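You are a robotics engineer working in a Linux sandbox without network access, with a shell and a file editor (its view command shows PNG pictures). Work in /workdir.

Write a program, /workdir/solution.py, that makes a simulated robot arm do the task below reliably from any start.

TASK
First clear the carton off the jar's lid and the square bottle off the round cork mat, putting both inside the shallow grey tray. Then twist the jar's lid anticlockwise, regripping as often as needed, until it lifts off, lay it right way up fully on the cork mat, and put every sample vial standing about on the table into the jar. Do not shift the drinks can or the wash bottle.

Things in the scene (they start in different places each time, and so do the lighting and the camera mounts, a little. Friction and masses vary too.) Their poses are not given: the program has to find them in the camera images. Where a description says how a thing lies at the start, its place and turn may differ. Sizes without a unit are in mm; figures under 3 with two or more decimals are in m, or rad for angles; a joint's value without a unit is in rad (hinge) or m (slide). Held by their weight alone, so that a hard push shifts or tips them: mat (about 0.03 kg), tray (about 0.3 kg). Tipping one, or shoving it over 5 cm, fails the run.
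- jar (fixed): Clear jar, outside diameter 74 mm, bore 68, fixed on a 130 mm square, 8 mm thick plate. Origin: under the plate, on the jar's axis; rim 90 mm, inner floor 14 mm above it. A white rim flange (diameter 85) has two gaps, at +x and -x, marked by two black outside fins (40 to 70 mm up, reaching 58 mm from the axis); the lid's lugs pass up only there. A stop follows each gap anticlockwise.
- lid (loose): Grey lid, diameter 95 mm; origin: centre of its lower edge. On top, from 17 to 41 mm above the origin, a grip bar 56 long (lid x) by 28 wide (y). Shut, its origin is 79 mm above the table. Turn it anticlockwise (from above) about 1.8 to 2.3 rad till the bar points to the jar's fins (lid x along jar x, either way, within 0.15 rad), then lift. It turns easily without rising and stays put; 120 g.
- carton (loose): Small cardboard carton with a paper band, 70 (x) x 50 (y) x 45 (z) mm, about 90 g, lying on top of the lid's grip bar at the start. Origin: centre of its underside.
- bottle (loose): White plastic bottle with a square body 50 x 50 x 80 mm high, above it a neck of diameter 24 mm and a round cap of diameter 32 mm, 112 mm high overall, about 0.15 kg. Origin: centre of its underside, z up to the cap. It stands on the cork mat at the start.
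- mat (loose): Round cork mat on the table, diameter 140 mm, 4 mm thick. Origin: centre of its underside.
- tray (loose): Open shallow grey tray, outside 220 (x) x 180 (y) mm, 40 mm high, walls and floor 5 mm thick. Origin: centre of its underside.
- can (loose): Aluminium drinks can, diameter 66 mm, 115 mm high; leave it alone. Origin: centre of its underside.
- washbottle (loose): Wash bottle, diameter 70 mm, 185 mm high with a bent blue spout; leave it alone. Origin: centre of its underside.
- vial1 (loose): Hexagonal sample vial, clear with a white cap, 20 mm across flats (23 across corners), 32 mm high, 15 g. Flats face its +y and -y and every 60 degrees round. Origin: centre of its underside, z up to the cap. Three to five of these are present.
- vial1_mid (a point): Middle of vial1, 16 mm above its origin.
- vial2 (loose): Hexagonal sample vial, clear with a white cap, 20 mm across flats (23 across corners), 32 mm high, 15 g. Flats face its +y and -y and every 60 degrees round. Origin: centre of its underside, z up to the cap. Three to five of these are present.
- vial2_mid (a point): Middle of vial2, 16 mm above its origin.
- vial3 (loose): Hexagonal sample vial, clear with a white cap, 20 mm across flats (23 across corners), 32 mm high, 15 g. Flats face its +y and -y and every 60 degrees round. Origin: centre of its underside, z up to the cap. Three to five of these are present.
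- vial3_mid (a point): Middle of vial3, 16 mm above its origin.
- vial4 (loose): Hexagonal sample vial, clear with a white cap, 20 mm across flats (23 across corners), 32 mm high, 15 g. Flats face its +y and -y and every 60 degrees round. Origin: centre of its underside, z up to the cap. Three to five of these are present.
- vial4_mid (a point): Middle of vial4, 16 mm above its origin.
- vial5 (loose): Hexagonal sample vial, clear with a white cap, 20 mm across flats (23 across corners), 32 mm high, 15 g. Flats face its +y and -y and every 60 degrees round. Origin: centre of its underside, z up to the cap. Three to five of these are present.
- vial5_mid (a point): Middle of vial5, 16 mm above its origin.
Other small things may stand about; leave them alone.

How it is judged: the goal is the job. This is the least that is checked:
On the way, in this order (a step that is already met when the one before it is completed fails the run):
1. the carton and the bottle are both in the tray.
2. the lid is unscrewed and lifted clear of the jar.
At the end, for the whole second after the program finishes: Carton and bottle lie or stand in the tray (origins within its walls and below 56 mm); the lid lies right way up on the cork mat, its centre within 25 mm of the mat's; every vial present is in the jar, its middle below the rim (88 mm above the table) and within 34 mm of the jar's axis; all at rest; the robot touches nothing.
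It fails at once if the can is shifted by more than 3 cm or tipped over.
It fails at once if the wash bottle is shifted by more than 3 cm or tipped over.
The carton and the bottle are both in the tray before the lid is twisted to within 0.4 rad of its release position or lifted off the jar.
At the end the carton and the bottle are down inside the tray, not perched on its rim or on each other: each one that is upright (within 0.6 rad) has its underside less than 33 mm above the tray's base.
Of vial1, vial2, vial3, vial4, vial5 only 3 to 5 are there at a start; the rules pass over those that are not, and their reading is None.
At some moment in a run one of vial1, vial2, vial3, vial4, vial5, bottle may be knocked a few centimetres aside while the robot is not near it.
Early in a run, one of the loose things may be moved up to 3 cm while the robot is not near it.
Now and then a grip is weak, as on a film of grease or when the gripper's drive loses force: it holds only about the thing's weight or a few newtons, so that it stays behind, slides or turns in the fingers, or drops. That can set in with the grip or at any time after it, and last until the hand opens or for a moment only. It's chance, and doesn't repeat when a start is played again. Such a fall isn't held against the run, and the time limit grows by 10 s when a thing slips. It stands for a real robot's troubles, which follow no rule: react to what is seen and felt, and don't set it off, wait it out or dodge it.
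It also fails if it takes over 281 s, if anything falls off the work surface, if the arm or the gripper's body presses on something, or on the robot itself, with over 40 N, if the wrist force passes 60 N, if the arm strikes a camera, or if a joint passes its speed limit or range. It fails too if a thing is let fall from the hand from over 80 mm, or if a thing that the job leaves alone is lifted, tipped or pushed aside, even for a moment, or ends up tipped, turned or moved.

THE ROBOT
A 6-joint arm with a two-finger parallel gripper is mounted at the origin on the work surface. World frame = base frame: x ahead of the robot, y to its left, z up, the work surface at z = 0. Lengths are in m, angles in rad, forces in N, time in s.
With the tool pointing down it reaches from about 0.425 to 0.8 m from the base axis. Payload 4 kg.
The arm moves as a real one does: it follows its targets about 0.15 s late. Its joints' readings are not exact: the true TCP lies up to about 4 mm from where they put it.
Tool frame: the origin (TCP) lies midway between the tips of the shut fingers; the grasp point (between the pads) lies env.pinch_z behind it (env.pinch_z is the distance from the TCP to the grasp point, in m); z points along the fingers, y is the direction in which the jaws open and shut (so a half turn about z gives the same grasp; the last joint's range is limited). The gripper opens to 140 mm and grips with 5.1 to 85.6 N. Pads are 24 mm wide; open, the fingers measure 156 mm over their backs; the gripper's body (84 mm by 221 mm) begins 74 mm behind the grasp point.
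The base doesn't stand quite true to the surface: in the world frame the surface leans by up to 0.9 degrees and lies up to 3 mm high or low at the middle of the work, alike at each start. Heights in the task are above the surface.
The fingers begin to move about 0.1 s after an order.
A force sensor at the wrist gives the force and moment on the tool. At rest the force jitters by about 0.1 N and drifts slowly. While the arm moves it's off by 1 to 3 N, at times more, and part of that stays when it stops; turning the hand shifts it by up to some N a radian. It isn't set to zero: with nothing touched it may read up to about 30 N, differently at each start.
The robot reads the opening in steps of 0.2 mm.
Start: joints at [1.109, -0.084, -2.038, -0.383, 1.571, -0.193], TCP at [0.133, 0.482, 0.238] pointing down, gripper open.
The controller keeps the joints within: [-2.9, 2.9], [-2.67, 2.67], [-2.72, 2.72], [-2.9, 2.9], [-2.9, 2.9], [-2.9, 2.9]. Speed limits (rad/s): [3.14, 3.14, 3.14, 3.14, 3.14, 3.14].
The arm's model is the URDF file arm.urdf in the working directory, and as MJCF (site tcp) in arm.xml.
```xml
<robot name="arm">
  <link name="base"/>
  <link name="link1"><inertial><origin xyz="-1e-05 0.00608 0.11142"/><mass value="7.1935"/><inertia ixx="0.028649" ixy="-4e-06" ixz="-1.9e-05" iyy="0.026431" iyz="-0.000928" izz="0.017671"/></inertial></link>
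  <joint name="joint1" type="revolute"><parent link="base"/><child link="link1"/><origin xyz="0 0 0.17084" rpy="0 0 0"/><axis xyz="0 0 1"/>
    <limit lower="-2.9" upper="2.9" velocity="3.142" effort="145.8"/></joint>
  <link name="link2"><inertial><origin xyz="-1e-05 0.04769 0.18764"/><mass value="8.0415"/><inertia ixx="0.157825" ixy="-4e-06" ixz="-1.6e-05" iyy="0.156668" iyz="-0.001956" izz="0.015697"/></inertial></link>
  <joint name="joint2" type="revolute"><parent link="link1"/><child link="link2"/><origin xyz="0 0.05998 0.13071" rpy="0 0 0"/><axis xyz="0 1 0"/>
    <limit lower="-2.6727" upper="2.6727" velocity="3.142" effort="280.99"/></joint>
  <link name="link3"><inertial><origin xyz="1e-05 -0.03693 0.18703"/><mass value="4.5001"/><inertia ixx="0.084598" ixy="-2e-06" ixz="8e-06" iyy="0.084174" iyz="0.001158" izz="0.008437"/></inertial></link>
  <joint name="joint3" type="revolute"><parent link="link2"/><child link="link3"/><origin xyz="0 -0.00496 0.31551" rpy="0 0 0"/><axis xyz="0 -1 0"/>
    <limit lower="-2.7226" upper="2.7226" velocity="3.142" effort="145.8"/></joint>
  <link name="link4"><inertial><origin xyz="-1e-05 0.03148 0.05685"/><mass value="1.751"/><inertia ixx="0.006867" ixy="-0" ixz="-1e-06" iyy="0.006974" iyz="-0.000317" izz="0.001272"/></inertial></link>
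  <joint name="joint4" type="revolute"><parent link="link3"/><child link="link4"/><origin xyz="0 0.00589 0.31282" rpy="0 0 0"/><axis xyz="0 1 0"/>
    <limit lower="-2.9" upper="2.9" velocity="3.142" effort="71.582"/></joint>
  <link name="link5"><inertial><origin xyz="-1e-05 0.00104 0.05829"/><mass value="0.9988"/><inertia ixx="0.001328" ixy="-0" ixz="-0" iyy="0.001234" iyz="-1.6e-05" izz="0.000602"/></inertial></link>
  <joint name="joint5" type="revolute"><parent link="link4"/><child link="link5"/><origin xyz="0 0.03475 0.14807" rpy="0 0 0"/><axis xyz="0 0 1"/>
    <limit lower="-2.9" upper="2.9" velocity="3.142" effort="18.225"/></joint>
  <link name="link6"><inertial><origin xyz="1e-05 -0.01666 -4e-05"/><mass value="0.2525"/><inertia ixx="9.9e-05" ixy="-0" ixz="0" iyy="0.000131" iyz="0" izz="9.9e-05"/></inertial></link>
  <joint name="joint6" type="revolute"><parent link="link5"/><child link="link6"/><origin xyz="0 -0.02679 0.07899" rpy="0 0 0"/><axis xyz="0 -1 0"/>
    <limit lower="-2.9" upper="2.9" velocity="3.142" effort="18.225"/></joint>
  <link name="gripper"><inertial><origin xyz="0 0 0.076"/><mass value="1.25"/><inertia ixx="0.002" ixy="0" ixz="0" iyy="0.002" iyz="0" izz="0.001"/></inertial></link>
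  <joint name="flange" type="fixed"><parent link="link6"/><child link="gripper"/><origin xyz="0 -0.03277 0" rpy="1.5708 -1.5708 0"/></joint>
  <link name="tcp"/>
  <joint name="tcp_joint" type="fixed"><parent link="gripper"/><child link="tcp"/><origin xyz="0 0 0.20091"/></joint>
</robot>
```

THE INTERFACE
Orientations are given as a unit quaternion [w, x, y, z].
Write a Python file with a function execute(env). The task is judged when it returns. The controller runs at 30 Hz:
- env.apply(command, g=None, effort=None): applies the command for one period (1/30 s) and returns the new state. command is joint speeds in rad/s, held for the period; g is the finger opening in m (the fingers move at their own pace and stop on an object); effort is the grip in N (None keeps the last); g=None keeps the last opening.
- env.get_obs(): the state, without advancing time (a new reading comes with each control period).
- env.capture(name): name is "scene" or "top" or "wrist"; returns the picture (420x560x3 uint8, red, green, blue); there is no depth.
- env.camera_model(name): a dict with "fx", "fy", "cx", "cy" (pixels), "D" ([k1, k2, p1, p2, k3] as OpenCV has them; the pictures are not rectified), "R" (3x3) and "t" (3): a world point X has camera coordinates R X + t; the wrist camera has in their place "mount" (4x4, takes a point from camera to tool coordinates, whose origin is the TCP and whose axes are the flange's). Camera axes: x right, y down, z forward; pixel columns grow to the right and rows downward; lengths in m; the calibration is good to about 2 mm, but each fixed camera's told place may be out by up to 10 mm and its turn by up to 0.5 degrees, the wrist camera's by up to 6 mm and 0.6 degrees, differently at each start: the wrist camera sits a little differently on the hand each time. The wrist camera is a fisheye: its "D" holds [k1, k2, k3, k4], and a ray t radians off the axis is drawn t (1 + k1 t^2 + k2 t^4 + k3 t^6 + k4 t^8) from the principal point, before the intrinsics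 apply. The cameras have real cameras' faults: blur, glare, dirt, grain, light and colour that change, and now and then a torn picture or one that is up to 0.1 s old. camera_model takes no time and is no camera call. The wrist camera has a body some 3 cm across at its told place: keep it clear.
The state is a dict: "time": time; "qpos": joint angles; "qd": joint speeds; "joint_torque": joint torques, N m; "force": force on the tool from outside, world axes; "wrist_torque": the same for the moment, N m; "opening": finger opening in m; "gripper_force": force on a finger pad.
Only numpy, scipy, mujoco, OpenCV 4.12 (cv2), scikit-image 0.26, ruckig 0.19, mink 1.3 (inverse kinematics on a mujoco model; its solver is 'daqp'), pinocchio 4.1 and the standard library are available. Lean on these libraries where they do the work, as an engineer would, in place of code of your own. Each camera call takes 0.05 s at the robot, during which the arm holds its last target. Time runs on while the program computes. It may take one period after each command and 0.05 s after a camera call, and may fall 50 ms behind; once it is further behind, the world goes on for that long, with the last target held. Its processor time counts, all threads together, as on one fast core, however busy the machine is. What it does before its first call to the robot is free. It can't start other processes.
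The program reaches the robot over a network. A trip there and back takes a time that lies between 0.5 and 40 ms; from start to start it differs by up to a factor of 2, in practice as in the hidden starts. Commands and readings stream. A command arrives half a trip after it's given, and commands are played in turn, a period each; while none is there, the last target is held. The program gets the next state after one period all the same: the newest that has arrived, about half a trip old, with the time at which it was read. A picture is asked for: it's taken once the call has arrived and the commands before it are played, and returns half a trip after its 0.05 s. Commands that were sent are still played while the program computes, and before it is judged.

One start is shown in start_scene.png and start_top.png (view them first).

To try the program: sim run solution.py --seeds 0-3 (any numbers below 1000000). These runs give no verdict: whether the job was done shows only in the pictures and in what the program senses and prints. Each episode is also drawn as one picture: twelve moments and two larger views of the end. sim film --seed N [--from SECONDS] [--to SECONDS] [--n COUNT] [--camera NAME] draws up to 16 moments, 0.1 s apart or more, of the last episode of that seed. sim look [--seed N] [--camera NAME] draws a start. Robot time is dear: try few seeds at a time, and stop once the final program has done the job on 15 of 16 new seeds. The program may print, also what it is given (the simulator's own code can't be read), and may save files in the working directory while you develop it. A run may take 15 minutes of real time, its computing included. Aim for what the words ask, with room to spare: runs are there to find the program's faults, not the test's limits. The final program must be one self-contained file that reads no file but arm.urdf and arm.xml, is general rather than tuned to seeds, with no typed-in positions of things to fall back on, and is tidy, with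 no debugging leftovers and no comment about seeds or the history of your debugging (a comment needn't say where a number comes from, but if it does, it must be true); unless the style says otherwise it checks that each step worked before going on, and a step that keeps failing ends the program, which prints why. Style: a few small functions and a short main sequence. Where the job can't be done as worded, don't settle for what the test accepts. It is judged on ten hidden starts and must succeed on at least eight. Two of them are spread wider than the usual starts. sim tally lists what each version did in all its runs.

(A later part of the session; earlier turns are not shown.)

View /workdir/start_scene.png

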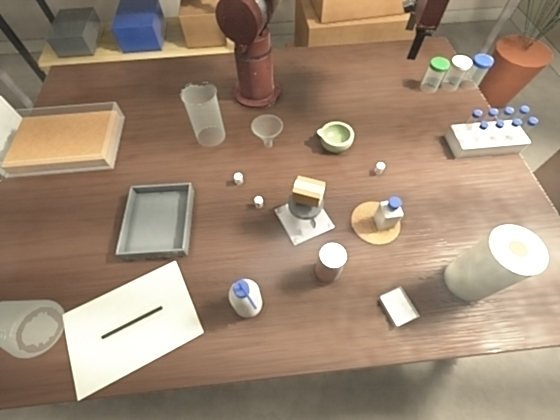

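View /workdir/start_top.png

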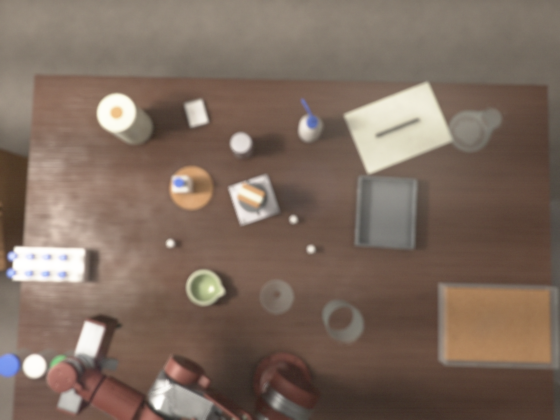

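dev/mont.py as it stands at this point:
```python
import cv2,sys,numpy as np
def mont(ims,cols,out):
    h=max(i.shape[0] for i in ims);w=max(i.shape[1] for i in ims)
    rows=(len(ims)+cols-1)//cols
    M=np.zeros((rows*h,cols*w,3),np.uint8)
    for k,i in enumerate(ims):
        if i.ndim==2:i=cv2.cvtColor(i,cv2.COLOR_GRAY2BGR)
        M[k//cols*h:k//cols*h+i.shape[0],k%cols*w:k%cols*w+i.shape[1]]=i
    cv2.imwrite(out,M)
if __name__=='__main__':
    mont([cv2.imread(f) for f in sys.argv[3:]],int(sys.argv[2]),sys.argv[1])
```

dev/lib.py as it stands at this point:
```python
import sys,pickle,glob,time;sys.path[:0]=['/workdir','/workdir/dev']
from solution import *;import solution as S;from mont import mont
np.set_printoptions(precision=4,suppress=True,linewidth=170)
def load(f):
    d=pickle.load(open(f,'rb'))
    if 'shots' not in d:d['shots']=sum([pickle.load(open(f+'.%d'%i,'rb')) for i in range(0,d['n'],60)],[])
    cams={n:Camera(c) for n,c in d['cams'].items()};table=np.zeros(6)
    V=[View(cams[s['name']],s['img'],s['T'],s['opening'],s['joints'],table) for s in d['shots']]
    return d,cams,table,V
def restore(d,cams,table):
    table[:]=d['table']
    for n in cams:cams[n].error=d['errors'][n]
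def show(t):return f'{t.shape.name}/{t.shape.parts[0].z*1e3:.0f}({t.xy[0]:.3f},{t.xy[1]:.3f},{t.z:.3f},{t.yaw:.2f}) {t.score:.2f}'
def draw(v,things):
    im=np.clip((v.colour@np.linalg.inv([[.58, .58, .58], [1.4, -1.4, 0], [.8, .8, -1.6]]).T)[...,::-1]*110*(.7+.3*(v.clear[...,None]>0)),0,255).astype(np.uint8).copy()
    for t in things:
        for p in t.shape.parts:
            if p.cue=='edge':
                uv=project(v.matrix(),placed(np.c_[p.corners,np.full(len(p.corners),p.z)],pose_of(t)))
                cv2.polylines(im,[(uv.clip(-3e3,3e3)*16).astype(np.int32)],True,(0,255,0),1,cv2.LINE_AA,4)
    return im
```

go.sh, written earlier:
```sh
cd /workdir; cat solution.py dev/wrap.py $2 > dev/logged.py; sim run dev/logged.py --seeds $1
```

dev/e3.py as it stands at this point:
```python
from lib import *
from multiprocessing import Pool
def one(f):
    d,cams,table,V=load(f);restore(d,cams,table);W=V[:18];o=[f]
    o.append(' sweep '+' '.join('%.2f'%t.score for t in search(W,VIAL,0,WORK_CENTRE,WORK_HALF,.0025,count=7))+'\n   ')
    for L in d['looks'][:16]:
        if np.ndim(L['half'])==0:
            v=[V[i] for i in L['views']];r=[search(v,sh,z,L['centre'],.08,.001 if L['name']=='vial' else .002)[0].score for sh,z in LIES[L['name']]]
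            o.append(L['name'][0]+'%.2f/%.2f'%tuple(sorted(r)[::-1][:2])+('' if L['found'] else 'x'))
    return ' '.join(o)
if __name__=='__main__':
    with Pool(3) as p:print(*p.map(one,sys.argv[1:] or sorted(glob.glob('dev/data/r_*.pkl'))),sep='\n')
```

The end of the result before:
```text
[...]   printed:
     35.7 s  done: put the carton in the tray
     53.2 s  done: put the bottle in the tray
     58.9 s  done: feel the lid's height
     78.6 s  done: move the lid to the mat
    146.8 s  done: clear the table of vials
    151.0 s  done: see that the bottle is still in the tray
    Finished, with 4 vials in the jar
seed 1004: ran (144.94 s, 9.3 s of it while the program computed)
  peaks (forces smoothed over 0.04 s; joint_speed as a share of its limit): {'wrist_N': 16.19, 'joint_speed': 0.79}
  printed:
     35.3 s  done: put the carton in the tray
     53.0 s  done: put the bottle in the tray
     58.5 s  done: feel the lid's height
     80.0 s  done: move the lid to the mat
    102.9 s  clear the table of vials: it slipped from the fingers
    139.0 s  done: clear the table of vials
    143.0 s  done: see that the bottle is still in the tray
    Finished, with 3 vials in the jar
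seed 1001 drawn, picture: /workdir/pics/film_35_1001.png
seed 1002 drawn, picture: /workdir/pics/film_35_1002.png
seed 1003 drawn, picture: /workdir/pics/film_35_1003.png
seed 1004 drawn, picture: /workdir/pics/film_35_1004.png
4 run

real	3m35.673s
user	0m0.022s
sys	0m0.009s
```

```bash
cd /workdir; cat > dev/ends.py <<'E'
import sys,glob,os;from mont import *
ims=[]
for s in sys.argv[1:]:
    i=cv2.imread(max(glob.glob(f'pics/film_*_{s}.png'),key=os.path.getmtime))
    ims+=[cv2.resize(i[20:205,30:290],(560,420),interpolation=2),cv2.resize(i[470:655,930:1190],(560,420),interpolation=2),cv2.resize(i[675:][90:390,690:1090],(560,420),interpolation=2)]
mont(ims,3,'dev/a.png')
E
python dev/ends.py 1001 1002 1003 1004; sim run solution.py --seeds 1005-1008 | grep -v "done:\|printed\|drawn"; cp dev/a.png dev/b.png; python dev/ends.py 1005 1006 1007 1008
```

View /workdir/dev/b.png

View /workdir/dev/a.png

```text
seed 1005: ran (176.31 s, 10.38 s of it while the program computed)
  peaks (forces smoothed over 0.04 s; joint_speed as a share of its limit): {'wrist_N': 11.11, 'joint_speed': 0.76}
     73.7 s  move the lid to the mat: it slipped from the fingers
    Finished, with 5 vials in the jar
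seed 1006: ran (155.06 s, 9.87 s of it while the program computed)
  peaks (forces smoothed over 0.04 s; joint_speed as a share of its limit): {'wrist_N': 16.89, 'joint_speed': 0.78}
    Finished, with 4 vials in the jar
seed 1007: ran (149.15 s, 9.57 s of it while the program computed)
  peaks (forces smoothed over 0.04 s; joint_speed as a share of its limit): {'wrist_N': 15.89, 'joint_speed': 0.75}
    Finished, with 3 vials in the jar
seed 1008: ran (169.3 s, 10.96 s of it while the program computed)
  peaks (forces smoothed over 0.04 s; joint_speed as a share of its limit): {'wrist_N': 12.56, 'joint_speed': 0.69}
    Finished, with 5 vials in the jar
4 run
```

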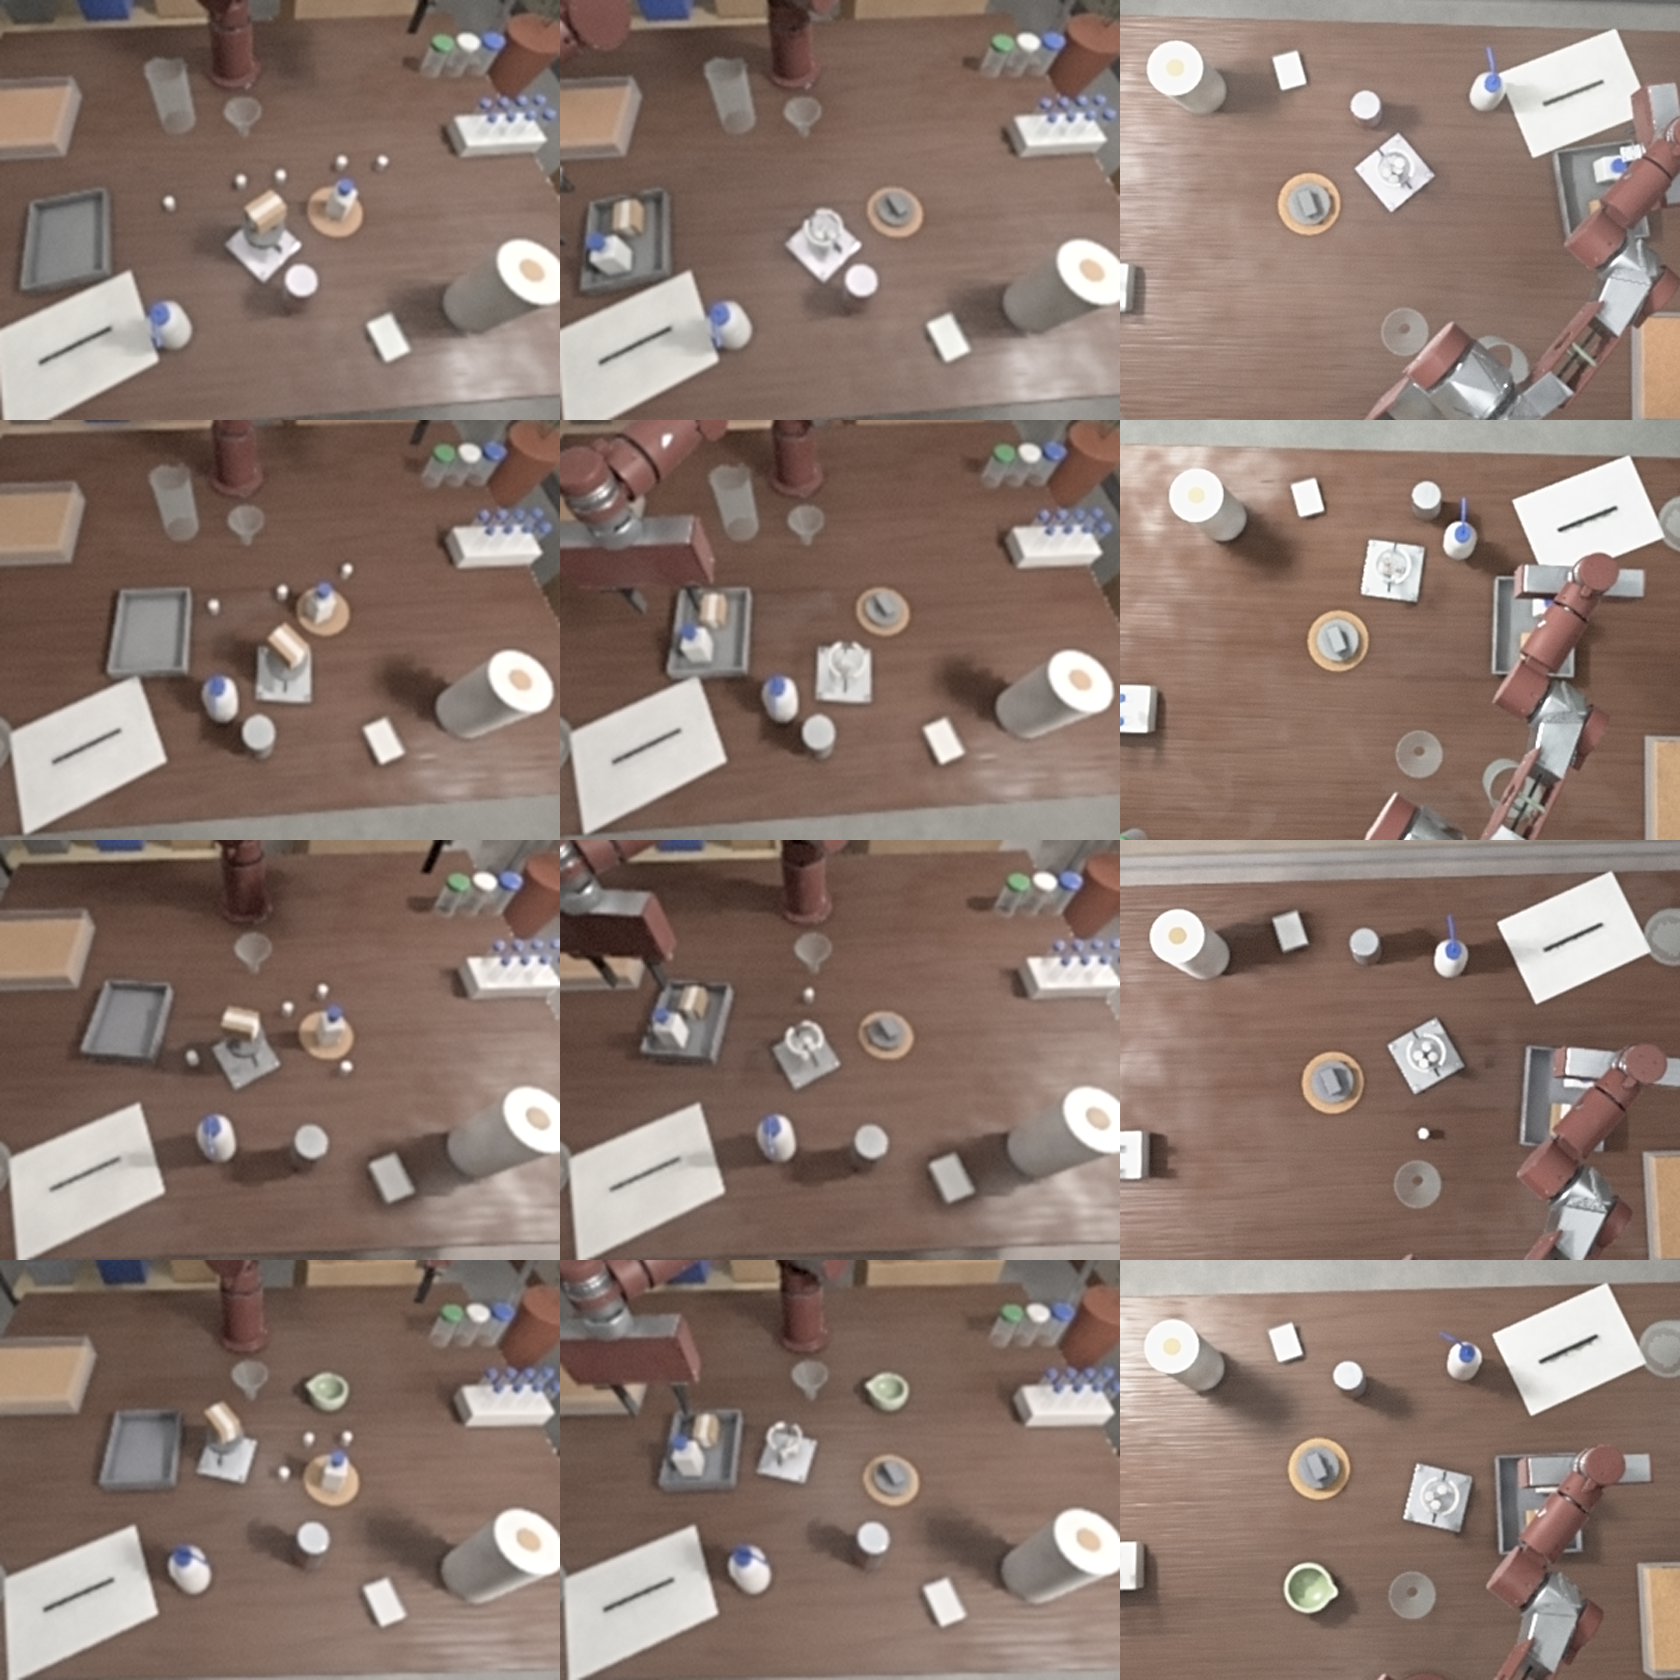

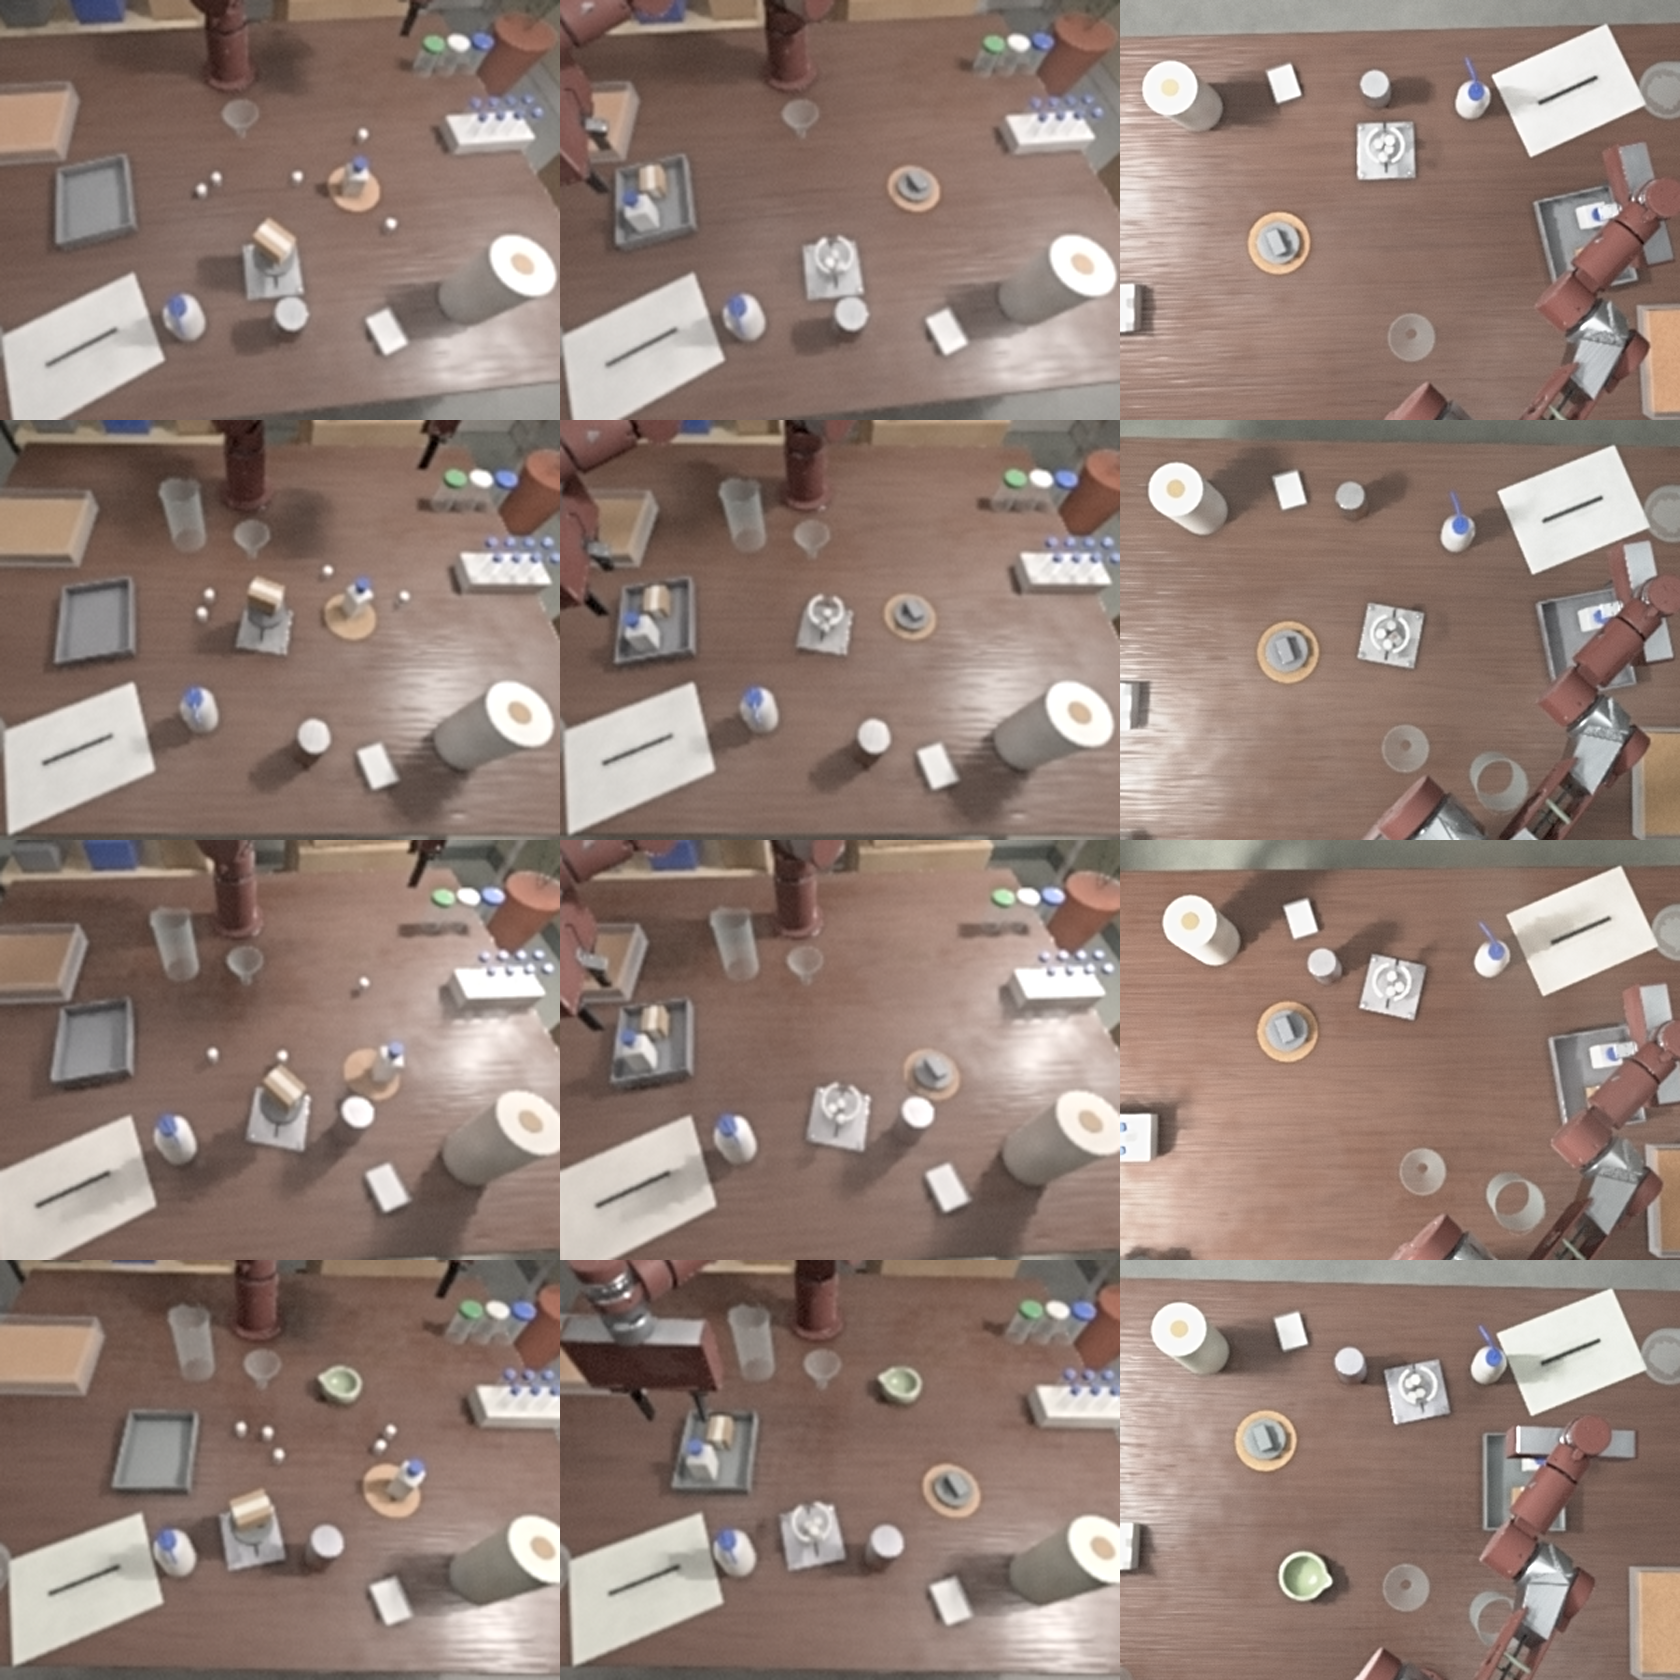

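```bash
cd /workdir; cat > dev/stop.py <<'E'
def put_in_tray(*a):raise GiveUp('survey only')
E
sh dev/go.sh 1003 dev/stop.py | cut -c1-400; sim film --seed 1003 --n 1 --camera top >/dev/null; python - <<'E'
import sys,os;sys.path.insert(0,'dev');from lib import *
f=max(glob.glob('dev/data/r_*.pkl'),key=os.path.getmtime);d,cams,table,V=load(f);restore(d,cams,table)
r=search(V,VIAL,0,WORK_CENTRE,WORK_HALF,.0025,count=8);print(*map(show,r),sep='\n')
E
```

View /workdir/pics/film_35_1003.png

```text
seed 1003: ran (22.33 s, 5.84 s of it while the program computed)
  peaks (forces smoothed over 0.04 s; joint_speed as a share of its limit): {'wrist_N': 1.97, 'joint_speed': 0.57}
  printed:
       [14.8] SWEEP 0 vial(0.605,0.238,0.000,0.15) 0.87; vial(0.560,-0.143,0.000,0.90) 0.87; vial(0.430,0.110,0.000,0.90) 0.87; vial(0.377,0.210,0.000,0.90) 0.77; vial(0.445,-0.025,0.000,0.15) 0.39
       [14.8] jar(0.555,-0.007,0.000,0.48) 0.71; mat(0.501,0.207,0.000,-0.02) 0.83; tray(0.446,-0.316,0.000,3.02) 0.84; can(0.799,0.120,0.000,-0.01) 0.98; wash bottle(0.767,-0.071,0.000,0.08) 0.90; carton/45(0.555,-0.011,0.120,1.28) 0.77; bottle(0.511,0.209,0.004,0.13) 0.78; lid(0.555,-0.007,0.079,-1.57) 0.00 fins 0.48
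       [14.8] table [-0.0021 -0.0065 -0.0069] wrist [ 0.     -0.0014 -0.0026  0.0003  0.0002  0.0134]
    Stopped: survey only
    dev/data/r_7db3c.pkl
seed 1003 drawn, picture: /workdir/pics/film_40_1003.png
1 run
vial/32(0.605,0.238,0.000,0.15) 0.87
vial/32(0.560,-0.143,0.000,0.90) 0.87
vial/32(0.430,0.110,0.000,0.90) 0.87
vial/32(0.377,0.210,0.000,0.90) 0.77
vial/32(0.445,-0.025,0.000,0.15) 0.39
vial/32(0.772,-0.050,0.000,0.15) 0.26
vial/32(0.495,0.230,0.000,0.15) 0.24
vial/32(0.622,-0.032,0.000,0.15) 0.23
```

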